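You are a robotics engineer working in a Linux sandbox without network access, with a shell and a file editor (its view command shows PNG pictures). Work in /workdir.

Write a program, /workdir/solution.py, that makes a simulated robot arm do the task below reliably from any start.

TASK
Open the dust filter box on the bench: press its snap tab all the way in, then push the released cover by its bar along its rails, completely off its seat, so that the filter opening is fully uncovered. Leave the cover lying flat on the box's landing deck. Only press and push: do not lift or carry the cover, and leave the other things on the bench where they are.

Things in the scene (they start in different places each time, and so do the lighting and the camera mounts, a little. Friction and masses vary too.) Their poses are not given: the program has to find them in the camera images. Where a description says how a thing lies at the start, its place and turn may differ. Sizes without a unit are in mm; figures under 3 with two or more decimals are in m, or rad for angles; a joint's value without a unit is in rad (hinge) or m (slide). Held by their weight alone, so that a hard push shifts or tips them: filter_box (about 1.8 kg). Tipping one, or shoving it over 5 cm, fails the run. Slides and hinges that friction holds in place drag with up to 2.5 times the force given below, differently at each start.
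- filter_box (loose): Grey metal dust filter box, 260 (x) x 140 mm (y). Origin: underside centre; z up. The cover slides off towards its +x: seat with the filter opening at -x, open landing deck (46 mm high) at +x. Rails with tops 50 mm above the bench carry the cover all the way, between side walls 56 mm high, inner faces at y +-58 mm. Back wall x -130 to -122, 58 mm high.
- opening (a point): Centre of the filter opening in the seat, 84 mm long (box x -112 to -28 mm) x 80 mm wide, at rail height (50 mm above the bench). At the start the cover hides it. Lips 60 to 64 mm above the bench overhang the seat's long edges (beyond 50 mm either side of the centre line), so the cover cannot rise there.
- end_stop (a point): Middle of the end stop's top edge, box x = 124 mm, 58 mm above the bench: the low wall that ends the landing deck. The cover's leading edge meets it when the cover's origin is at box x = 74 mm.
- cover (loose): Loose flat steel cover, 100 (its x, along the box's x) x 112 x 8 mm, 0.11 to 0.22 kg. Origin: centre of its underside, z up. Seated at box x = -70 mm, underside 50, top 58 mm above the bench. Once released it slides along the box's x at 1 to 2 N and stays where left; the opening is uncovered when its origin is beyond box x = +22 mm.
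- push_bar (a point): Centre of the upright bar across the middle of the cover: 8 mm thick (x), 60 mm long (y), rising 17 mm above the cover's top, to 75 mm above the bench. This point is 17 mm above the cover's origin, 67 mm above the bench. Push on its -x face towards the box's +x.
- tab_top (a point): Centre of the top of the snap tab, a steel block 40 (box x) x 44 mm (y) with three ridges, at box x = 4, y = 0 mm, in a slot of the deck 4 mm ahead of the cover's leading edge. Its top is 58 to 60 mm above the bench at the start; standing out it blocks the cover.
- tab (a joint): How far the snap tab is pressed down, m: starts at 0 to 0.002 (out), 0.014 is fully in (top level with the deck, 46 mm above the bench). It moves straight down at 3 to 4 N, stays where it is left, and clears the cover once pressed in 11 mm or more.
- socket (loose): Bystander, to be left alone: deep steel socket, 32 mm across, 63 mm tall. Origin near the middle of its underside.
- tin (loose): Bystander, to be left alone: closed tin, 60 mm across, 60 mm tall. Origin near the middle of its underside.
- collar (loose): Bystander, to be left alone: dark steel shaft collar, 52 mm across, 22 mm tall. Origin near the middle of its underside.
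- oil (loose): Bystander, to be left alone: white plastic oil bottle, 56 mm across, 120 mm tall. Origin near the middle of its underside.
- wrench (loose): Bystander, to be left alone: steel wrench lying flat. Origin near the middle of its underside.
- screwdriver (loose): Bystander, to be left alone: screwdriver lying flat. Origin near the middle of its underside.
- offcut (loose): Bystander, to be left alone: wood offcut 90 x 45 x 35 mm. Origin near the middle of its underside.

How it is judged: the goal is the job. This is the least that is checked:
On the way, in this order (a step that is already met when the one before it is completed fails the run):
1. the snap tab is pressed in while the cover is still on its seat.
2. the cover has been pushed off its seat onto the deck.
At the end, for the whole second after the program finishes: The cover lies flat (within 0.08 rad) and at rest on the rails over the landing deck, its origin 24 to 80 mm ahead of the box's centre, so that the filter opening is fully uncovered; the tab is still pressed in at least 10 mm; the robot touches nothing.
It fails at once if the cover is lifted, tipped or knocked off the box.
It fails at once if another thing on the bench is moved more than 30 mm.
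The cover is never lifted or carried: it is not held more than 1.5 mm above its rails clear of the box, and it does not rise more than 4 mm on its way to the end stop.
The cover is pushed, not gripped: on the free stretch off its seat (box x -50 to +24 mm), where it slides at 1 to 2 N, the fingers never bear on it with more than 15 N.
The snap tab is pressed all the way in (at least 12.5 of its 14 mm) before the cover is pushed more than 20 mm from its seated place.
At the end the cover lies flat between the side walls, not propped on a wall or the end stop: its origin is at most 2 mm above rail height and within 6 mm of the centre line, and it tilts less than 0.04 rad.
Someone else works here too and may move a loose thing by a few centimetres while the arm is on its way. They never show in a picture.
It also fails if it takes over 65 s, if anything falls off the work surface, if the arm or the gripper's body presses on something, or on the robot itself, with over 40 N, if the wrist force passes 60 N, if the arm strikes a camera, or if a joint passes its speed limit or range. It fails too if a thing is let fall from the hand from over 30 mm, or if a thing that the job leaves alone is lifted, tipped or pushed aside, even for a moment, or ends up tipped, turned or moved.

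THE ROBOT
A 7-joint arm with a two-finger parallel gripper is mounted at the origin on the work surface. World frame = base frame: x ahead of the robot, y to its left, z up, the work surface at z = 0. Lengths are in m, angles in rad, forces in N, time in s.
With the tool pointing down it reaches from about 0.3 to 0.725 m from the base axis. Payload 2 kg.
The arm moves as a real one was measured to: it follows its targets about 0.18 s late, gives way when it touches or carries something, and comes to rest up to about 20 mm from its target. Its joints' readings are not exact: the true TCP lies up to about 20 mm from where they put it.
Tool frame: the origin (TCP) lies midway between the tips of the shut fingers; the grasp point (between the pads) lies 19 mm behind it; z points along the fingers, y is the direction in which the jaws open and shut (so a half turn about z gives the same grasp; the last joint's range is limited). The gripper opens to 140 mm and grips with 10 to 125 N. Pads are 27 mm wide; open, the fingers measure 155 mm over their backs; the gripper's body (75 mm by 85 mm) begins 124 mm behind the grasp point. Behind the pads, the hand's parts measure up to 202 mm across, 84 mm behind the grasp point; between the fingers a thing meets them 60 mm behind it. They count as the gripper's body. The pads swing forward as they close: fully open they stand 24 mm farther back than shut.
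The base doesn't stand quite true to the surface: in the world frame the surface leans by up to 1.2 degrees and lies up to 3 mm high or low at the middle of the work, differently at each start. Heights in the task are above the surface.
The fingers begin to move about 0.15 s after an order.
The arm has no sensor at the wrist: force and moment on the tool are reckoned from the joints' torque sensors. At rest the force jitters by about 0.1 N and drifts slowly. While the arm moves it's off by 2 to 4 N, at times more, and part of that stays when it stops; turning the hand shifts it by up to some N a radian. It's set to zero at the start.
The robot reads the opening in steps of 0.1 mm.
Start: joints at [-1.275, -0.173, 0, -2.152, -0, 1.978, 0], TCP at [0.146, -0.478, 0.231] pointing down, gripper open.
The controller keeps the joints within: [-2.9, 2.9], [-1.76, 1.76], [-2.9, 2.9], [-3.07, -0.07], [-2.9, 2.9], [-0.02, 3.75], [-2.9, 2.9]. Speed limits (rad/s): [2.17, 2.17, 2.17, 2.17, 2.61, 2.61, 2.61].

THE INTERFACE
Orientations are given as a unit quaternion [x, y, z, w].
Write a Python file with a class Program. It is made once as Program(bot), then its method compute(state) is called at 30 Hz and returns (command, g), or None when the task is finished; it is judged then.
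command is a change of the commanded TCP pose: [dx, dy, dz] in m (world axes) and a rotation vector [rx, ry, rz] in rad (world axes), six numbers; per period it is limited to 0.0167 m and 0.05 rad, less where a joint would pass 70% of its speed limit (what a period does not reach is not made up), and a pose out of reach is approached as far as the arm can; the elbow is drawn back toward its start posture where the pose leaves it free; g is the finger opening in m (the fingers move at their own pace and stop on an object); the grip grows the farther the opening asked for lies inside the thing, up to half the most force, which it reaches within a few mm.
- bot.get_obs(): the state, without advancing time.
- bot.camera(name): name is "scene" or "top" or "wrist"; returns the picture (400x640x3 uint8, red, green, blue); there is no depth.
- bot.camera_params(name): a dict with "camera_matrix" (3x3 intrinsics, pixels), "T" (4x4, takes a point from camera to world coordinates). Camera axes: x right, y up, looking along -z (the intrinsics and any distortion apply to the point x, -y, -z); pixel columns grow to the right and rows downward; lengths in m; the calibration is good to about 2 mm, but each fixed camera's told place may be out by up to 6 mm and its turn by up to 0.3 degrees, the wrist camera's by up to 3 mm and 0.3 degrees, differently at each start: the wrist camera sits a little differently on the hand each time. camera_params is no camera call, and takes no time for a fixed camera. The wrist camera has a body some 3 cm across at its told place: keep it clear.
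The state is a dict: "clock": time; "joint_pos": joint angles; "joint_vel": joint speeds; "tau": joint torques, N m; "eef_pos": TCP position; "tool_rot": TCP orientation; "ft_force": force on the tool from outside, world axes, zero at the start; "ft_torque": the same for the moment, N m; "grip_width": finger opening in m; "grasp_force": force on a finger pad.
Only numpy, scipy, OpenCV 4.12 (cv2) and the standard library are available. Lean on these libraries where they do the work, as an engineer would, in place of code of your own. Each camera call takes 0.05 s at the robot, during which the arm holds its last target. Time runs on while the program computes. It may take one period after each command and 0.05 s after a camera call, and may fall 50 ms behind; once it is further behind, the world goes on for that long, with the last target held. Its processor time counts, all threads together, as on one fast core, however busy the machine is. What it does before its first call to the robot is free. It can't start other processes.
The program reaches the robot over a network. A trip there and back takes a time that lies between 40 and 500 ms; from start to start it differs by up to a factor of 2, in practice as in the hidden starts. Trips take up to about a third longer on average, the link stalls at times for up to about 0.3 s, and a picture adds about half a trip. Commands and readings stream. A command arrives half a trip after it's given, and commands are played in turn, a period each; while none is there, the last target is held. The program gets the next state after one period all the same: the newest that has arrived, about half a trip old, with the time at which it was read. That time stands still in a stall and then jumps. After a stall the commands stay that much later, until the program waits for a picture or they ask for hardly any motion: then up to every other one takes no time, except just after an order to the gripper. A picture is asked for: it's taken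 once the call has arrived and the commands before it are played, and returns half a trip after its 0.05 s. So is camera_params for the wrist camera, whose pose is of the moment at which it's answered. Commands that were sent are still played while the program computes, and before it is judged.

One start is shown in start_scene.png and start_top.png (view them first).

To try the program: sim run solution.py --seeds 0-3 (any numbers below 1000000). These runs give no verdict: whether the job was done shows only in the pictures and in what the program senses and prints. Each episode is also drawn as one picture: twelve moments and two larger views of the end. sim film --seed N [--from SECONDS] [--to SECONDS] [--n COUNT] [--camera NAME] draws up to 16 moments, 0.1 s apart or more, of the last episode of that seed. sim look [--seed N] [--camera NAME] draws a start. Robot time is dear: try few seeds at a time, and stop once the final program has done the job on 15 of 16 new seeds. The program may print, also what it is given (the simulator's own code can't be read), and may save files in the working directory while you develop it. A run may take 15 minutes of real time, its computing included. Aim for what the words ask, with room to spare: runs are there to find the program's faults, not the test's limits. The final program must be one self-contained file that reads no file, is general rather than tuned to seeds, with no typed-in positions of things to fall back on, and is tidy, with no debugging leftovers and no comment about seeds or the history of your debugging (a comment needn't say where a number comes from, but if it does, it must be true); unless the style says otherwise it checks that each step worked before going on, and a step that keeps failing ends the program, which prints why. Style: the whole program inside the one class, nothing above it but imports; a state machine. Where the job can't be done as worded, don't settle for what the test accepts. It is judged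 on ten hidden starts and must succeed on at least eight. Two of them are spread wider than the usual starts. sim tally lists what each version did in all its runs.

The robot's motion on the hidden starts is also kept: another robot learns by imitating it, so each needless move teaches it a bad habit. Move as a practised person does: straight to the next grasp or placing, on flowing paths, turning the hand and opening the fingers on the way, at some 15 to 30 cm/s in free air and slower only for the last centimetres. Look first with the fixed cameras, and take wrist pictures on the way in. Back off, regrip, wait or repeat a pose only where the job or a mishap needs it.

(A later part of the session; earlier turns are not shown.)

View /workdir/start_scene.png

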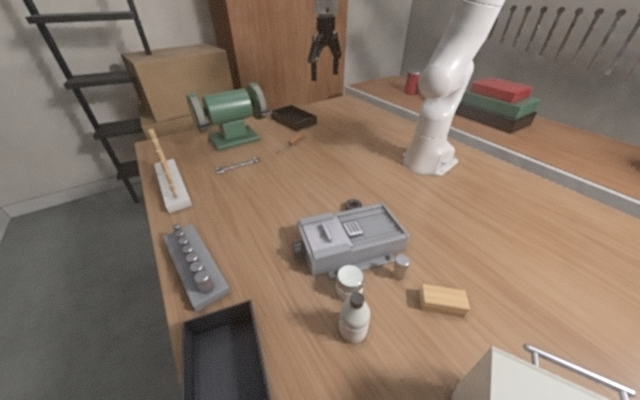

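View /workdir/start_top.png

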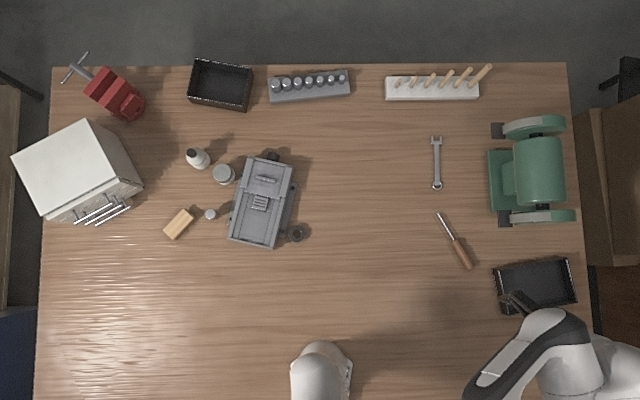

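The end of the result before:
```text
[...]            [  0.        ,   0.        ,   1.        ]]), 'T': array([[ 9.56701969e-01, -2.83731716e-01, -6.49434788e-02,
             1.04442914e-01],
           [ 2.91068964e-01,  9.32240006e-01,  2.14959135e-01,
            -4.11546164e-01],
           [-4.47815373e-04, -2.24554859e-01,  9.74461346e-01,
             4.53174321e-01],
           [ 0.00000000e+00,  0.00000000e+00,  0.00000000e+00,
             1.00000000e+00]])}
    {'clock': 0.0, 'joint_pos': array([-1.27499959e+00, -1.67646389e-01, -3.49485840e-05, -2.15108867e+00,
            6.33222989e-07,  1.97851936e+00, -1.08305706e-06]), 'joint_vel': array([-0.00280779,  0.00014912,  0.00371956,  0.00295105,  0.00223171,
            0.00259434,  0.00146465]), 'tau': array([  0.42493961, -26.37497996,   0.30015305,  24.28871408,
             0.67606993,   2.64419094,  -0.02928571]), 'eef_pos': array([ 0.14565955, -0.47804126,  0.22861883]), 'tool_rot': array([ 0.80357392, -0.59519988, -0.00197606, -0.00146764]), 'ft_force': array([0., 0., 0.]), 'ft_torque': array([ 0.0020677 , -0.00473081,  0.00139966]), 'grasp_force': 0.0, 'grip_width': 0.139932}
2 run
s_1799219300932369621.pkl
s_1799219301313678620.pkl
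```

```bash
cd /workdir; cat > t0.py <<'E'
import numpy as np,cv2,pickle,glob
D=[pickle.load(open(f,'rb')) for f in sorted(glob.glob('data/s_*'))]
def rect(img,p,z=0.052,px=0.004,x0=0.15,x1=0.9,y0=-0.55,y1=0.55):
    K=p['camera_matrix'];Ti=np.linalg.inv(p['T'])
    P=K@np.diag([1,-1,-1])@Ti[:3]
    H=P@np.array([[px,0,x0],[0,px,y0],[0,0,z],[0,0,1]])
    return cv2.warpPerspective(img,H,(int((x1-x0)/px),int((y1-y0)/px)),flags=cv2.INTER_LINEAR|cv2.WARP_INVERSE_MAP)
o=[]
for i in range(1,9):
    im=cv2.imread(f'pics/look_{i}.png')
    r=rect(im,D[0]['top_p']).astype(np.float32)
    w=(r[...,2]-r[...,0])/(r[...,2]+r[...,0]+10)
    o.append(np.vstack([r,np.dstack([np.clip(w*800,0,255)]*3)]))
    print(np.median(w),np.percentile(w,[5,10,20]))
cv2.imwrite('m.png',np.hstack(o))
cv2.imwrite('m2.png',np.hstack([cv2.resize(D[0]['top'][110:240,295:425,::-1],None,fx=6,fy=6,interpolation=cv2.INTER_CUBIC),cv2.resize(D[1]['scene'][170:300,290:420,::-1],None,fx=6,fy=6,interpolation=cv2.INTER_CUBIC)]))
E
python t0.py
```

View /workdir/m.png

View /workdir/m2.png

```text
0.1902834 [-0.00581395  0.02050114  0.16216215]
0.183391 [-0.01023891  0.01522843  0.15588366]
0.18614718 [-0.01045296  0.02078522  0.16201118]
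0.1764706 [0.00374532 0.04139563 0.15492958]
0.17216118 [-0.00641026  0.03571429  0.15306123]
0.1724138 [-0.0141844   0.0201497   0.12229314]
0.18032786 [0.0070922  0.03881756 0.15264797]
0.18320611 [-0.00662252  0.0290008   0.16161616]
[ WARN:0@0.127] global loadsave.cpp:1063 imwrite_ Unsupported depth image for selected encoder is fallbacked to CV_8U.
```

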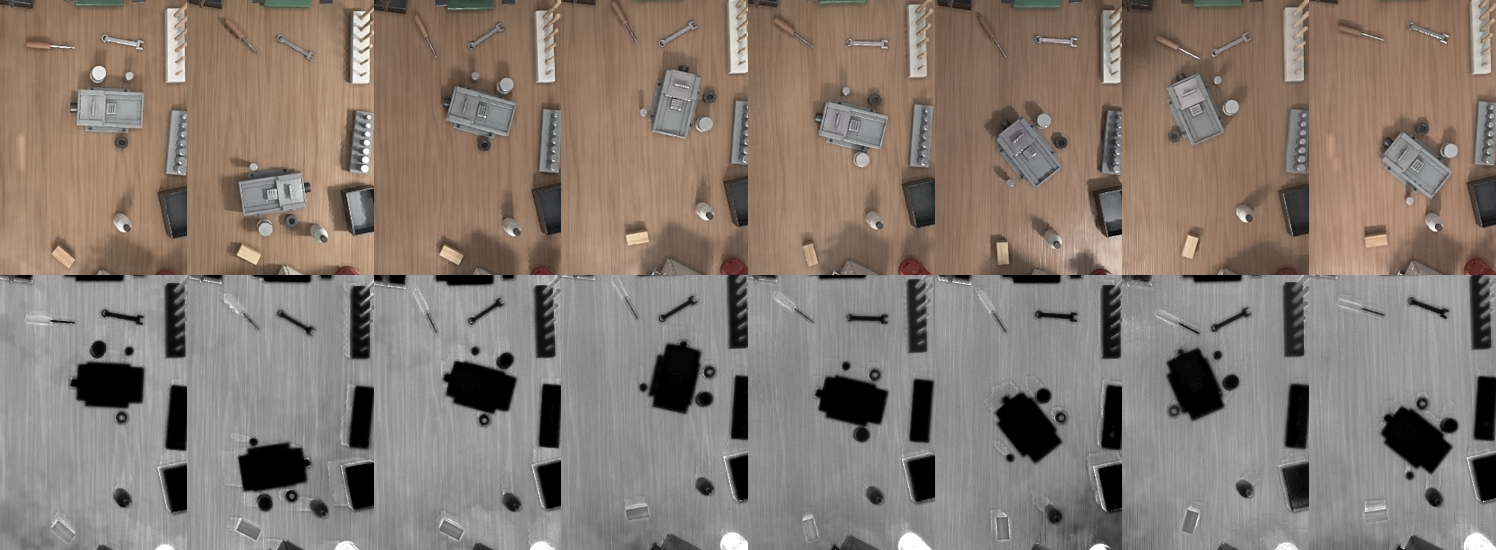

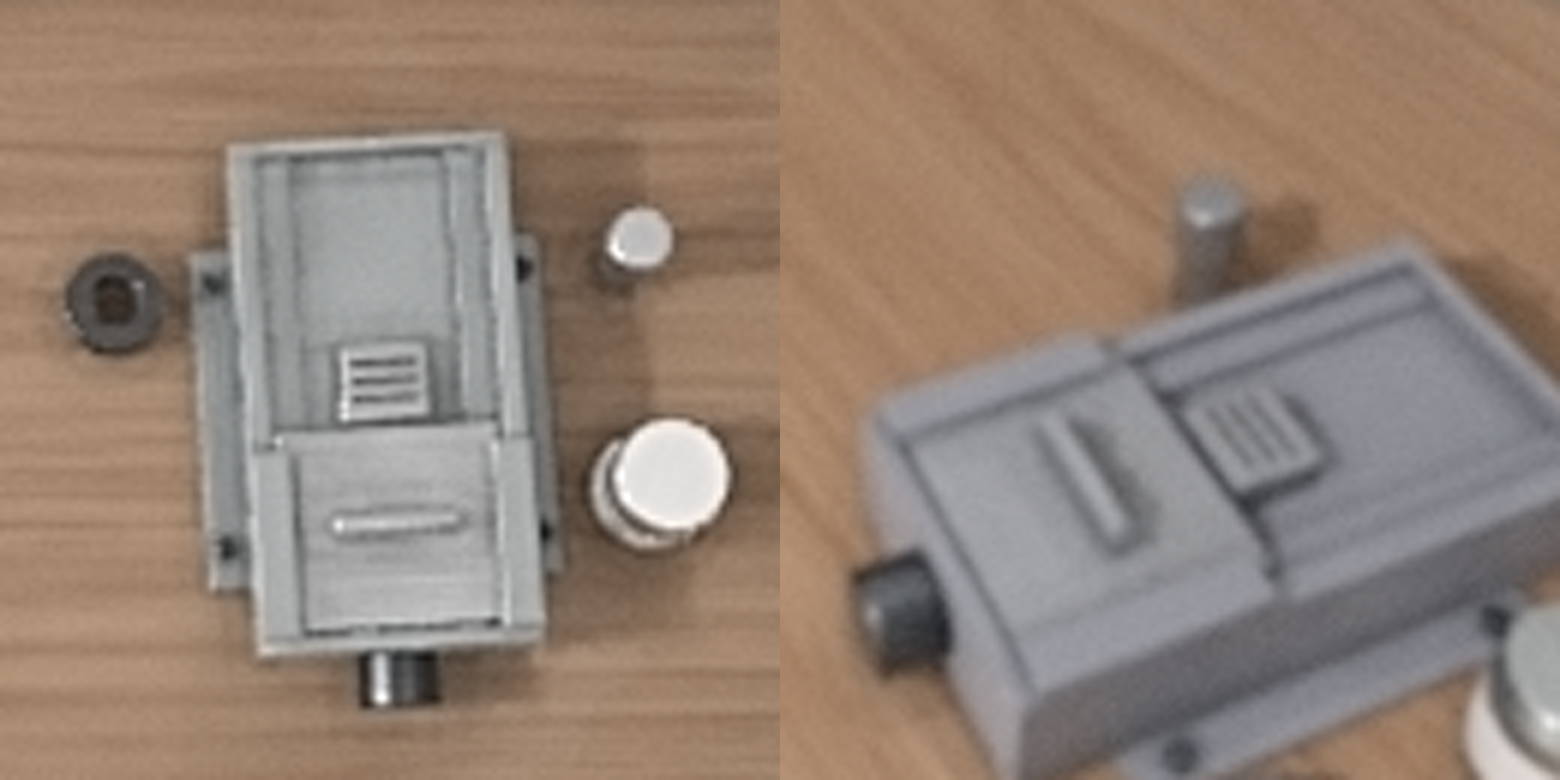

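```bash
cd /workdir; cat > probe1.py <<'E'
import numpy as np, pickle, time, cv2
from scipy.spatial.transform import Rotation as Rot
def coarse(img,p,px=0.005,x0=0.2,y0=-0.55):
    K=p['camera_matrix'];Ti=np.linalg.inv(p['T'])
    P=K@np.diag([1,-1,-1])@Ti[:3]
    H=P@np.array([[px,0,x0],[0,px,y0],[0,0,0.05],[0,0,1]])
    r=cv2.warpPerspective(img,H,(140,220),flags=cv2.INTER_LINEAR|cv2.WARP_INVERSE_MAP).astype(np.float32)
    w=(r[...,0]-r[...,2])/(r[...,2]+r[...,0]+10)
    g=np.clip(1.5-2*w/np.median(w),0,1).astype(np.float32)
    u,v=np.meshgrid(*[np.arange(-35,36)*px]*2); best=(-9,)
    for a in np.radians(np.arange(0,180,4)):
        x=abs(u*np.cos(a)+v*np.sin(a));y=abs(-u*np.sin(a)+v*np.cos(a))
        i=((x<.13)&(y<.07))|((x<.085)&(y<.088)); o=(x<.15)&(y<.105)&~i
        k=(i/i.sum()-0.5*o/o.sum()).astype(np.float32)
        s=cv2.matchTemplate(g,k,cv2.TM_CCORR);_,m,_,l=cv2.minMaxLoc(s)
        if m>best[0]:best=(m,x0+(l[0]+35)*px,y0+(l[1]+35)*px,a)
    return best
class Program:
    def __init__(s,bot): s.bot=bot; s.gen=s.run(); s.log=[]; s.pics=[]
    def compute(s,st):
        s.st=st
        c=next(s.gen,None)
        if c is None:
            pickle.dump(dict(log=s.log,pics=s.pics,box=s.box),open('data/h_%d.pkl'%time.time_ns(),'wb')); return None
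        s.log.append((st,s.p.copy(),s.yaw)); return c,0.0
    def pic(s,n):
        a=s.bot.get_obs();im=s.bot.camera(n);b=s.bot.get_obs();p=s.bot.camera_params(n);c=s.bot.get_obs()
        s.pics.append(dict(n=n,im=im,p=p,a=a,b=b,c=c)); return im,p
    def move(s,p,yaw,T):
        p0,y0=s.p.copy(),s.yaw;n=int(T*30)
        for i in range(1,n+1):
            t=i/n;h=t**3*(10-15*t+6*t*t);q=p0+(p-p0)*h;y=y0+(yaw-y0)*h
            c=np.r_[q-s.p,0,0,y-s.yaw];s.p=q;s.yaw=y;yield c
    def wait(s,T):
        for i in range(int(T*30)): yield np.zeros(6)
    def run(s):
        s.p=s.st['eef_pos'].copy();R=Rot.from_quat(s.st['tool_rot']).as_matrix();s.yaw=np.arctan2(R[1,0],R[0,0])
        s.box=m,x,y,a=coarse(*s.pic('top'));print(s.box)
        yaw=a+np.pi/2; mid=-0.3
        yaw=mid+(yaw-mid+np.pi/2)%np.pi-np.pi/2
        yield from s.move(np.array([x,y,0.16]),yaw,3.2)
        s.pic('wrist')
        yield from s.wait(1)
        s.pic('wrist')
        yield from s.move(np.array([x,y,0.115]),yaw,0.7)
        yield from s.wait(.7)
        s.pic('wrist'); s.pic('scene')
        yield from s.move(np.array([x+0.1*np.cos(a),y+0.1*np.sin(a),0.115]),yaw,1.5)
        yield from s.wait(.7)
        s.pic('wrist')
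        yield from s.move(s.p+[0.005,0.005,0.005],yaw,0.2)
        yield from s.wait(.7)
        yield from s.move(s.p+[0.005,0.005,0.005],yaw,0.2)
        yield from s.wait(.7)
E
sim run probe1.py --seeds 0-2; ls data
```

```text
seed 0: ran (12.19 s)
  peaks (forces smoothed over 0.04 s; joint_speed as a share of its limit): {'wrist_N': 0.96, 'joint_speed': 0.32}
  printed:
    (0.9033584594726562, 0.5900000000000001, -0.11000000000000004, np.float64(0.06981317007977318))
seed 1: ran (12.8 s)
  peaks (forces smoothed over 0.04 s; joint_speed as a share of its limit): {'wrist_N': 1.01, 'joint_speed': 0.48}
  printed:
    (0.897446870803833, 0.49, 0.235, np.float64(3.001966313430247))
seed 2: ran (12.27 s)
  peaks (forces smoothed over 0.04 s; joint_speed as a share of its limit): {'wrist_N': 0.9, 'joint_speed': 0.27}
  printed:
    (0.90009605884552, 0.5800000000000001, -0.10000000000000003, np.float64(0.2792526803190927))
seed 0 drawn, picture: /workdir/pics/film_5_0.png
seed 1 drawn, picture: /workdir/pics/film_5_1.png
seed 2 drawn, picture: /workdir/pics/film_5_2.png
3 run
h_1799219405917874310.pkl
h_1799219406060709488.pkl
h_1799219406218319313.pkl
s_1799219300932369621.pkl
s_1799219301313678620.pkl
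```

```bash
cd /workdir; cat > t1.py <<'E'
import numpy as np,cv2,pickle,glob
from scipy.spatial.transform import Rotation as Rot
np.set_printoptions(precision=1,suppress=True,linewidth=200)
D=[pickle.load(open(f,'rb')) for f in sorted(glob.glob('data/h_*'))]
rows=[]
for d in D:
    w=[p for p in d['pics'] if p['n']=='wrist']
    rows.append(np.hstack([w[i]['im'][...,::-1] for i in (0,2,3)]))
    for p in w:
        st=p['c'];R=Rot.from_quat(st['tool_rot']).as_matrix();T=p['p']['T']
        print(p['a']['clock'],p['b']['clock'],p['c']['clock'],R.T@(T[:3,3]-st['eef_pos'])*1e3,Rot.from_matrix(R.T@T[:3,:3]).as_euler('xyz',degrees=True),p['b']['eef_pos']*1e3,st['eef_pos']*1e3)
    for st,p,y in d['log'][::6]:
        R=Rot.from_quat(st['tool_rot']); e=(R*Rot.from_euler('xz',[np.pi,y]).inv()).as_rotvec(degrees=True)
        print('%.2f'%st['clock'],p*1e3,(st['eef_pos']-p)*1e3,e,st['ft_force'],round(st['grip_width']*1e3,1),round(st['grasp_force'],1))
cv2.imwrite('m.png',np.vstack(rows))
E
python t1.py; python -c "import matplotlib"
```

View /workdir/m.png

View /workdir/pics/film_5_0.png

```text
3.3167 3.475 3.55 [ -76.8   20.1 -224.2] [166.7  -0.  -90. ] [574.6 -98.4 157.4] [575.2 -98.8 157.4]
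4.55 4.7 4.775 [ -76.7   20.  -224.2] [166.7  -0.  -90. ] [ 575.8 -102.9  156.6] [ 575.8 -103.1  156.6]
6.175 6.3333 6.4083 [ -76.7   20.  -224.2] [166.7  -0.  -90. ] [ 576.1 -103.6  112.1] [ 576.1 -103.8  112. ]
8.7667 8.925 8.9917 [ -76.7   20.  -224.2] [166.7  -0.  -90. ] [676.  -76.8 111.6] [676.  -77.  111.6]
0.00 [ 145.7 -478.   228.6] [-0. -0.  0.] [0.3 0.1 0. ] [0. 0. 0.] 139.9 0.0
0.32 [ 147.2 -476.7  228.4] [-1.5 -1.3  0.2] [0.3 0.1 0. ] [-0.  -0.1 -0.1] 139.9 0.0
0.52 [ 154.4 -470.5  227.2] [-8.7 -7.6  1.4] [0.3 0.1 0. ] [-0.  -0.1 -0.1] 98.9 0.0
0.72 [ 170.1 -456.7  224.7] [-23.2 -20.6   3.5] [0.3 0.1 0.2] [-0.  -0.2  0.3] 48.9 0.0
0.92 [ 195.5 -434.6  220.7] [-38.3 -35.7   3.9] [0.7 0.4 0.8] [-1.2 -1.6 -0.4] 1.0 0.0
1.12 [ 230.2 -404.4  215.3] [-50.7 -48.4   4.3] [1.2 0.8 1. ] [-1.6 -3.3  1.3] 0.0 0.0
1.32 [ 272.7 -367.4  208.5] [-60.5 -57.8   7.1] [1.5 0.9 1.1] [-1.1 -1.6  0.4] 0.0 0.0
1.52 [ 320.7 -325.7  201. ] [-67.6 -64.3   9.6] [1.4 1.  1.2] [ 0.1 -1.5  0.6] 0.0 0.0
1.72 [ 371.3 -281.6  193. ] [-71.7 -66.7  10.8] [1.1 1.  1.3] [-1.2 -0.7 -1.3] 0.0 0.0
1.92 [ 421.4 -238.1  185.1] [-74.  -65.   12.4] [0.6 1.1 1.3] [ 0.2 -0.1  0.9] 0.0 0.0
2.12 [ 467.8 -197.6  177.7] [-75.6 -59.2  13. ] [-0.3  0.9  1.2] [-1.3 -1.2 -0.3] 0.0 0.0
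2.32 [ 508.  -162.7  171.4] [-71.9 -48.1  10.7] [-0.2  0.5  1. ] [-0.8 -0.3  1. ] 0.0 0.0
2.52 [ 539.7 -135.1  166.4] [-62.4 -37.9   9.6] [-0.   0.4  0.9] [ 0.2  0.2 -2.2] 0.0 0.0
2.72 [ 561.8 -115.8  162.9] [-49.6 -27.8   7.1] [0.  0.4 0.8] [ 1.1 -1.8  2.3] 0.0 0.0
2.92 [ 574.5 -104.8  160.9] [-33.8 -16.1   3.6] [0.2 0.3 0.9] [ 0.7 -0.3 -1.7] 0.0 0.0
3.12 [ 579.4 -100.5  160.1] [-18.7  -4.8   0.2] [0.4 0.1 0.9] [ 0.7 -1.3 -0.1] 0.0 0.0
3.32 [ 580. -100.  160.] [-8.6  1.  -2. ] [ 0.5 -0.   0.9] [ 0.9 -1.8  1.1] 0.0 0.0
3.75 [ 580. -100.  160.] [-4.4  0.9 -2.4] [ 0.4 -0.1  0.9] [ 1.2 -1.9  1.5] 0.0 0.0
3.95 [ 580. -100.  160.] [-4.4 -0.2 -2.6] [ 0.3 -0.1  0.8] [ 1.3 -1.5  2. ] 0.0 0.0
4.15 [ 580. -100.  160.] [-4.4 -0.9 -2.9] [ 0.1 -0.   0.8] [ 1.6 -1.8  2.1] 0.0 0.0
4.35 [ 580. -100.  160.] [-4.3 -1.6 -3.1] [-0.   0.   0.8] [ 2.2 -1.3  2.5] 0.0 0.0
4.55 [ 580. -100.  160.] [-4.2 -2.4 -3.2] [-0.2  0.1  0.8] [ 2.6 -0.6  3.2] 0.0 0.0
4.97 [ 580.  -100.   150.6] [-4.1 -3.   6. ] [-0.4  0.1  0.8] [ 3.1 -0.6  2.9] 0.0 0.0
5.17 [ 580.  -100.   127.8] [-4.5 -3.6 27.6] [-0.5  0.2  0.7] [ 3.  -0.8  3.4] 0.0 0.0
5.38 [ 580.  -100.   115.3] [-4.6 -3.  28. ] [-0.3  0.7  0.7] [-0.9 -0.1  2.7] 0.0 0.0
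5.57 [ 580. -100.  115.] [-3.8 -2.1  6.9] [0.1 0.9 0.7] [-0.5 -0.2  0.6] 0.0 0.0
5.78 [ 580. -100.  115.] [-4.1 -2.3 -2.4] [0.1 1.2 0.7] [ 0.3 -1.4  1. ] 0.0 0.0
5.97 [ 580. -100.  115.] [-3.8 -2.7 -2.6] [-0.   1.2  0.7] [-0.3 -0.9  1.9] 0.0 0.0
6.17 [ 580. -100.  115.] [-3.8 -3.1 -2.8] [-0.2  1.2  0.7] [ 0.1 -0.5  1.7] 0.0 0.0
6.77 [582.8 -99.2 115. ] [-6.7 -4.6 -3. ] [-0.3  1.3  0.7] [ 0.7 -1.1  1.1] 0.0 0.0
6.97 [594.3 -95.9 115. ] [-18.   -8.   -3.1] [-0.4  1.3  0.7] [ 0.6 -1.1  1.3] 0.0 0.0
7.17 [614.3 -90.2 115. ] [-35.5 -11.6  -2. ] [-0.5  1.1  1. ] [-0.9 -1.3  1.1] 0.0 0.0
7.37 [638.  -83.4 115. ] [-43.8 -13.1   1.3] [-0.6  0.2  1.1] [-1.2  1.2 -0.2] 0.0 0.0
7.57 [659.  -77.3 115. ] [-39.  -11.3   1.2] [-0.4 -0.8  1.1] [-2.5 -0.8  0.1] 0.0 0.0
7.77 [672.1 -73.6 115. ] [-28.3  -7.2  -0.8] [-0.1 -1.   1.1] [-1.  -0.6 -0.6] 0.0 0.0
7.97 [676.  -72.5 115. ] [-13.7  -3.1  -2.3] [ 0.  -0.9  1.1] [ 0.2 -1.8  0.1] 0.0 0.0
8.17 [676.1 -72.4 115. ] [-3.4 -1.4 -3.5] [ 0.  -0.8  1.1] [-0.1 -0.9  0.5] 0.0 0.0
8.37 [676.1 -72.4 115. ] [-0.4 -2.3 -3.9] [-0.1 -0.8  1.1] [-0.8 -0.5  0. ] 0.0 0.0
8.57 [676.1 -72.4 115. ] [-0.1 -3.3 -3.4] [-0.3 -0.8  1.1] [-0.2 -1.  -0.3] 0.0 0.0
8.77 [676.3 -72.3 115.2] [-0.3 -4.1 -3.5] [-0.5 -0.8  1.1] [-0.2 -1.3 -0.6] 0.0 0.0
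9.19 [681.1 -67.4 120. ] [-5.1 -9.5 -8.4] [-0.6 -0.8  1.1] [ 0.5 -1.3 -0.7] 0.0 0.0
9.39 [681.1 -67.4 120. ] [-3.  -6.5 -4.7] [-0.6 -0.7  1.2] [-0.1 -1.4 -0.5] 0.0 0.0
9.59 [681.1 -67.4 120. ] [-0.6 -3.9 -2.2] [-0.6 -0.8  1.3] [-1.1 -2.1  0.5] 0.0 0.0
9.78 [681.1 -67.4 120. ] [-0.5 -4.4 -2.8] [-0.6 -0.8  1.2] [-1.  -1.7  0.8] 0.0 0.0
9.99 [685.1 -63.5 124. ] [-4.5 -8.8 -7.2] [-0.6 -0.7  1.1] [-1.  -1.8  0.1] 0.0 0.0
10.19 [686.1 -62.4 125. ] [-5.4 -9.7 -8.1] [-0.6 -0.7  1. ] [-1.  -1.9 -0.2] 0.0 0.0
10.39 [686.1 -62.4 125. ] [-3.4 -6.8 -5. ] [-0.6 -0.7  1.2] [-0.9 -1.7 -0.1] 0.0 0.0
10.59 [686.1 -62.4 125. ] [-0.6 -3.9 -2.3] [-0.6 -0.8  1.3] [-0.8 -2.1 -0.8] 0.0 0.0
3.3167 3.5083 3.575 [ -76.7   20.  -224.2] [166.7  -0.  -90. ] [ 585.8 -108.7  156.9] [ 586.3 -109.1  156.9]
4.575 4.725 4.7833 [ -76.7   20.  -224.2] [166.7  -0.  -90. ] [ 587.1 -114.2  156. ] [ 587.1 -114.4  155.9]
6.1917 6.3417 6.4167 [ -76.7   20.1 -224.2] [166.7  -0.  -90. ] [ 585.9 -114.   111.8] [ 585.9 -114.   111.7]
8.75 8.9083 8.975 [ -76.7   20.  -224.2] [166.7  -0.  -90. ] [ 689.2 -107.7  111.5] [ 689.2 -107.7  111.5]
0.00 [ 145.7 -478.   228.6] [-0. -0.  0.] [0.3 0.1 0. ] [0. 0. 0.] 139.9 0.0
0.27 [ 147.2 -476.8  228.4] [-1.5 -1.3  0.2] [0.3 0.1 0. ] [-0.1 -0.1 -0.1] 139.9 0.0
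0.51 [ 154.6 -470.7  227.2] [-8.9 -7.4  1.4] [0.3 0.1 0.3] [-0.1 -0.2 -0.3] 96.9 0.0
0.71 [ 170.7 -457.3  224.7] [-24.6 -20.6   3.8] [0.3 0.1 0.8] [-0.7 -0.4 -0.2] 46.8 0.0
0.91 [ 196.7 -435.8  220.7] [-43.1 -37.3   5.3] [0.5 0.3 1.8] [-1.2 -0.4 -0.1] 0.6 0.0
1.11 [ 232.2 -406.4  215.3] [-58.6 -52.5   5.6] [1.1 0.7 2.5] [-1.1 -0.4 -1.7] 0.0 0.0
1.31 [ 275.7 -370.4  208.5] [-71.2 -63.7   8.1] [1.5 0.9 3. ] [-2.5 -0.2  0.4] 0.0 0.0
1.52 [ 324.8 -329.7  201. ] [-78.5 -70.3  10.8] [1.4 0.9 3.3] [-1.2  0.1  0.2] 0.0 0.0
1.72 [ 376.5 -286.8  193. ] [-83.8 -73.8  12.3] [1.2 1.  3.6] [-0.9  0.2 -1.6] 0.0 0.0
1.91 [ 427.7 -244.4  185.1] [-88.4 -74.3  14.1] [0.7 1.  3.7] [-0.2 -0.4 -1.8] 0.0 0.0
2.11 [ 475.3 -205.   177.7] [-89.5 -68.3  15.1] [-0.2  1.   3.6] [-0.8  0.7 -2.3] 0.0 0.0
2.32 [ 516.3 -171.   171.4] [-83.1 -54.5  12.1] [-0.2  0.6  3. ] [-0.4  0.4 -0.8] 0.0 0.0
2.51 [ 548.8 -144.2  166.4] [-74.  -44.9  11.2] [-0.1  0.4  2.6] [-0.1 -0.9 -1.8] 0.0 0.0
2.71 [ 571.4 -125.4  162.9] [-59.  -33.4   8.6] [-0.   0.5  2.1] [-0.2 -0.1 -2.2] 0.0 0.0
2.91 [ 584.4 -114.6  160.9] [-40.3 -20.2   4.6] [0.1 0.3 1.7] [ 1.  -0.3 -0.9] 0.0 0.0
3.12 [ 589.4 -110.5  160.1] [-21.4  -6.7   0.6] [0.3 0.  1.3] [ 1.4  0.7 -1.9] 0.0 0.0
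3.32 [ 590. -110.  160.] [-9.1  0.2 -2.1] [ 0.5 -0.2  1. ] [-0.4  0.1 -0.3] 0.0 0.0
3.77 [ 590. -110.  160.] [-3.2  0.4 -2.8] [ 0.3 -0.3  0.9] [-1.9  0.6 -1. ] 0.0 0.0
3.98 [ 590. -110.  160.] [-3.1 -0.9 -3. ] [ 0.2 -0.3  0.8] [-2.   0.8 -0.6] 0.0 0.0
4.18 [ 590. -110.  160.] [-3.1 -1.8 -3.4] [-0.1 -0.2  0.8] [-1.7  1.5 -0.7] 0.0 0.0
4.38 [ 590. -110.  160.] [-3.  -2.7 -3.7] [-0.3 -0.2  0.8] [-1.3  1.2 -1.3] 0.0 0.0
4.58 [ 590. -110.  160.] [-3.  -3.6 -3.8] [-0.5 -0.1  0.8] [-1.   1.  -1.1] 0.0 0.0
4.98 [ 590.  -110.   150.6] [-2.9 -4.4  5.4] [-0.7 -0.1  0.8] [-1.4  1.  -1.2] 0.0 0.0
5.19 [ 590.  -110.   127.8] [-3.4 -5.1 26.9] [-0.8  0.1  0.7] [-1.9 -0.2  0.5] 0.0 0.0
5.38 [ 590.  -110.   115.3] [-4.8 -4.5 27.6] [-0.6  0.7  0.8] [-0.4  1.3  1. ] 0.0 0.0
5.58 [ 590. -110.  115.] [-4.3 -3.7  5.9] [-0.3  1.   0.8] [-0.4 -0.1 -1.7] 0.0 0.0
5.78 [ 590. -110.  115.] [-4.5 -4.  -2.6] [-0.3  1.3  0.7] [ 0.3 -0.2 -1.2] 0.0 0.0
5.98 [ 590. -110.  115.] [-4.2 -4.1 -2.8] [-0.4  1.3  0.7] [ 0.3  0.  -0.7] 0.0 0.0
6.19 [ 590. -110.  115.] [-4.1 -4.  -3.1] [-0.4  1.3  0.6] [ 0.4  0.2 -1.2] 0.0 0.0
6.75 [ 592.9 -109.8  115. ] [-7.  -4.2 -3.3] [-0.4  1.3  0.5] [ 0.6  0.5 -1.1] 0.0 0.0
6.95 [ 604.8 -109.   115. ] [-18.8  -5.1  -3.4] [-0.4  1.3  0.4] [ 0.1  0.6 -1.1] 0.0 0.0
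7.16 [ 625.6 -107.5  115. ] [-36.5  -5.6  -1.9] [-0.6  1.1  0.6] [-0.9  0.7 -0.8] 0.0 0.0
7.36 [ 650.2 -105.8  115. ] [-44.1  -5.8   1.4] [-0.7  0.1  0.9] [-1.2 -0.2 -1.3] 0.0 0.0
7.55 [ 672.  -104.3  115. ] [-40.8  -5.4   1. ] [-0.6 -0.8  1.1] [ 0.5  1.6 -1. ] 0.0 0.0
7.76 [ 685.5 -103.3  115. ] [-29.3  -3.8  -0.9] [-0.4 -0.8  1.2] [ 0.9  1.4 -1.4] 0.0 0.0
7.95 [ 689.7 -103.   115. ] [-15.   -2.8  -2.3] [-0.3 -0.8  1.2] [-0.   0.4 -1. ] 0.0 0.0
8.16 [ 689.8 -103.   115. ] [-3.9 -3.  -3.8] [-0.3 -0.7  1.2] [ 0.7  0.9 -0.7] 0.0 0.0
8.36 [ 689.8 -103.   115. ] [-0.9 -4.  -4.1] [-0.5 -0.7  1.2] [-0.6 -0.   0.4] 0.0 0.0
8.55 [ 689.8 -103.   115. ] [-0.6 -4.7 -3.5] [-0.6 -0.7  1.1] [-0.6  0.5  0.3] 0.0 0.0
8.75 [ 689.9 -102.8  115.2] [-0.7 -4.9 -3.6] [-0.7 -0.7  1.1] [-0.6  0.4  0. ] 0.0 0.0
9.18 [694.8 -98.  120. ] [-5.5 -9.6 -8.4] [-0.7 -0.7  1. ] [-0.9  0.1  0.1] 0.0 0.0
9.38 [694.8 -98.  120. ] [-3.2 -6.3 -4.5] [-0.6 -0.6  1.1] [ 0.5  0.5 -0.9] 0.0 0.0
9.58 [694.8 -98.  120. ] [-0.9 -3.9 -2.3] [-0.6 -0.7  1.2] [-0.3 -0.5 -1.2] 0.0 0.0
9.78 [694.8 -98.  120. ] [-0.8 -4.5 -3. ] [-0.7 -0.7  1.2] [-0.3 -1.4 -1.2] 0.0 0.0
9.97 [698.7 -94.1 124. ] [-4.8 -8.9 -7.3] [-0.7 -0.6  1.1] [-0.1 -1.6 -0.3] 0.0 0.0
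10.18 [699.8 -93.  125. ] [-5.6 -9.4 -7.8] [-0.7 -0.6  1. ] [-0.1 -1.6 -0.8] 0.0 0.0
10.38 [699.8 -93.  125. ] [-2.4 -5.4 -3.6] [-0.6 -0.6  1.2] [-0.1 -0.9 -0.1] 0.0 0.0
10.57 [699.8 -93.  125. ] [-0.7 -3.9 -2.5] [-0.6 -0.7  1.2] [-0.3  0.  -0.7] 0.0 0.0
3.3667 3.6083 3.7333 [ -76.7   20.  -224.2] [166.7  -0.  -90. ] [481.4 228.7 158.2] [481.7 229.8 157.5]
4.7333 4.9667 5.0833 [ -76.7   20.  -224.2] [166.7  -0.  -90. ] [482.1 230.1 157.5] [482.  230.3 157.5]
6.4667 6.7 6.8167 [ -76.7   20.  -224.2] [166.7  -0.  -90. ] [484.5 232.3 112.1] [484.5 232.3 112. ]
9.225 9.4667 9.5667 [ -76.7   20.  -224.2] [166.7  -0.  -90. ] [389.8 245.8 112.3] [389.7 246.  112.3]
0.00 [ 145.7 -478.   228.6] [-0. -0.  0.] [0.3 0.1 0. ] [0. 0. 0.] 139.9 0.0
0.37 [ 146.9 -475.6  228.4] [-1.2 -2.5  0.2] [0.3 0.1 0.1] [-0.   0.1  0. ] 139.9 0.0
0.56 [ 152.6 -463.7  227.2] [ -6.9 -14.3   1.4] [0.3 0.1 0.5] [-0.1 -0.  -0.2] 109.3 0.0
0.77 [ 165.1 -437.9  224.8] [-19.1 -39.2   2.9] [0.4 0.1 1.5] [-0.9 -0.1 -0.2] 57.3 0.0
0.97 [ 185.2 -396.2  220.7] [-32.9 -69.9   2.2] [0.9 0.4 2.8] [-1.5  0.9  0.2] 7.2 0.0
1.16 [ 212.7 -339.2  215.3] [-43.7 -99.6   4.4] [1.4 0.7 4. ] [ 0.4 -0.5 -0.1] 0.0 0.0
1.37 [ 246.4 -269.4  208.5] [ -49.1 -120.9    8.6] [1.6 0.7 4.9] [-0.7 -0.4  1.7] 0.0 0.0
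1.56 [ 284.4 -190.7  201. ] [ -53.6 -140.1   12.2] [1.5 0.5 5.7] [1.1 0.8 0.6] 0.0 0.0
1.77 [ 324.6 -107.6  193. ] [ -56.2 -150.5   14. ] [0.8 0.4 6.4] [-0.7 -0.6 -0.9] 0.0 0.0
1.97 [364.2 -25.4 185.1] [ -58.9 -153.8   14.5] [0.5 0.2 6.4] [0.2 1.9 0.7] 0.0 0.0
2.16 [401.1  50.9 177.7] [ -61.3 -146.5   14.3] [-0.   0.3  6.3] [-0.7  1.  -0.9] 0.0 0.0
2.37 [432.9 116.7 171.4] [ -68.2 -128.6   11.3] [-1.1  0.7  5.5] [-0.3  0.7 -1.1] 0.0 0.0
2.57 [458.  168.8 166.4] [ -62.8 -112.6   11.6] [-2.5 -0.1  4.5] [ 0.4  0.2 -0.2] 0.0 0.0
2.77 [475.6 205.2 162.9] [-51.3 -87.3   8.9] [-2.6 -0.5  3.4] [-0.9  1.1 -0.2] 0.0 0.0
2.97 [485.7 226.  160.9] [-37.6 -62.5   6.2] [-2.8 -0.5  2.5] [-1.4  1.   0.7] 0.0 0.0
3.16 [489.6 234.1 160.1] [-24.3 -38.7   4.9] [-2.4 -0.3  1.7] [ 0.7  0.7 -0.3] 0.0 0.0
3.37 [490. 235. 160.] [-13.6 -15.9   1.8] [-1.2  0.2  1. ] [-1.5  2.1  0.4] 0.0 0.0
3.92 [490. 235. 160.] [-8.5 -4.3 -2.3] [-0.2  0.9  0.8] [ 0.2  2.1 -1.1] 0.0 0.0
4.12 [490. 235. 160.] [-8.1 -4.6 -2.3] [-0.2  0.9  0.8] [ 0.   2.2 -1.7] 0.0 0.0
4.33 [490. 235. 160.] [-7.9 -5.  -2.3] [-0.2  0.9  0.7] [-0.3  2.4 -1.7] 0.0 0.0
4.52 [490. 235. 160.] [-8.  -4.8 -2.4] [-0.2  0.9  0.7] [-0.4  2.1 -1.9] 0.0 0.0
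4.73 [490. 235. 160.] [-7.9 -4.8 -2.4] [-0.2  0.9  0.7] [-0.6  2.2 -1.8] 0.0 0.0
5.28 [490.  235.  150.6] [-8.1 -4.5  6.9] [-0.2  0.9  0.8] [-0.3  2.5 -0.9] 0.0 0.0
5.47 [490.  235.  127.8] [-8.  -4.9 29.4] [-0.2  0.9  0.7] [-0.5  2.  -0.1] 0.0 0.0
5.68 [490.  235.  115.3] [-6.  -3.4 33.4] [-0.1  0.9  0.8] [-1.3  1.8  1.6] 0.0 0.0
5.87 [490. 235. 115.] [-5.3 -2.5 13.1] [0.  1.1 0.8] [-1.1 -0.2 -0.3] 0.0 0.0
6.08 [490. 235. 115.] [-6.3 -2.  -0.9] [0.1 1.7 0.8] [-0.7  0.8  0.4] 0.0 0.0
6.28 [490. 235. 115.] [-6. -2. -2.] [0.  1.6 0.8] [-2.   1.1  0.2] 0.0 0.0
6.47 [490. 235. 115.] [-5.9 -2.1 -2.4] [-0.1  1.6  0.8] [-2.   1.2  0.2] 0.0 0.0
7.23 [487.1 235.4 115. ] [-2.6 -3.1 -3.1] [-0.3  1.5  0.8] [-1.   1.5  0.6] 0.0 0.0
7.42 [475.3 237.1 115. ] [ 9.3 -5.1 -3.2] [-0.3  1.5  0.8] [-1.4  1.1  0.8] 0.0 0.0
7.63 [454.7 240.  115. ] [28.2 -6.4 -3.9] [-0.5  1.5  1. ] [0.4 0.8 0.6] 0.0 0.0
7.83 [430.3 243.4 115. ] [42.3 -6.8 -6.1] [-0.8  1.7  1.2] [0.8 0.6 1.1] 0.0 0.0
8.03 [408.6 246.4 115. ] [42.6 -4.9 -6.6] [-0.9  1.9  1.3] [ 1.7 -0.3  0.4] 0.0 0.0
8.22 [395.2 248.3 115. ] [31.1 -2.9 -5.4] [-1.   1.9  1.4] [ 0.7  2.  -0.3] 0.0 0.0
8.43 [391.1 248.9 115. ] [13.5 -1.9 -4. ] [-1.2  1.7  1.4] [-0.7  0.9 -1.1] 0.0 0.0
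8.63 [391.  248.9 115. ] [ 2.2 -2.6 -3.1] [-1.3  1.5  1.4] [-1.2  1.4  0.9] 0.0 0.0
8.83 [391.  248.9 115. ] [-0.5 -3.8 -2.8] [-1.3  1.4  1.3] [-1.   1.2  0.7] 0.0 0.0
9.03 [391.  248.9 115. ] [-0.5 -4.1 -2.9] [-1.2  1.4  1.2] [-0.9  1.1  0.4] 0.0 0.0
9.22 [391.2 249.1 115.2] [-0.9 -3.9 -3. ] [-1.1  1.5  1.1] [-0.6  1.   0.9] 0.0 0.0
9.78 [396.  253.9 120. ] [-6.3 -7.8 -7.7] [-0.9  1.5  1.1] [-0.7  1.1  1. ] 0.0 0.0
9.97 [396.  253.9 120. ] [-6.4 -7.  -7.4] [-0.9  1.5  1. ] [-1.3  0.5  0.1] 0.0 0.0
10.18 [396.  253.9 120. ] [-6.1 -5.1 -6.4] [-0.7  1.4  1. ] [-0.1  0.2  0.9] 0.0 0.0
10.38 [396.  253.9 120. ] [-6.1 -4.7 -6.2] [-0.6  1.4  0.9] [-0.1 -0.1  0.5] 0.0 0.0
10.57 [399.9 257.9 124. ] [-10.2  -8.4 -10. ] [-0.6  1.5  0.9] [0.  0.2 0.6] 0.0 0.0
10.78 [401.  258.9 125. ] [-11.2  -8.9 -10.7] [-0.5  1.5  0.9] [-0.1 -0.4  0.2] 0.0 0.0
10.97 [401.  258.9 125. ] [-6.8 -4.2 -5.8] [-0.1  0.9  0.8] [ 0.4  1.  -0.2] 0.0 0.0
11.18 [401.  258.9 125. ] [-5.3 -2.3 -3.9] [0.1 0.8 0.8] [ 0.6  1.  -1.1] 0.0 0.0
Traceback (most recent call last):
  File "<string>", line 1, in <module>
    import matplotlib
ModuleNotFoundError: No module named 'matplotlib'
```

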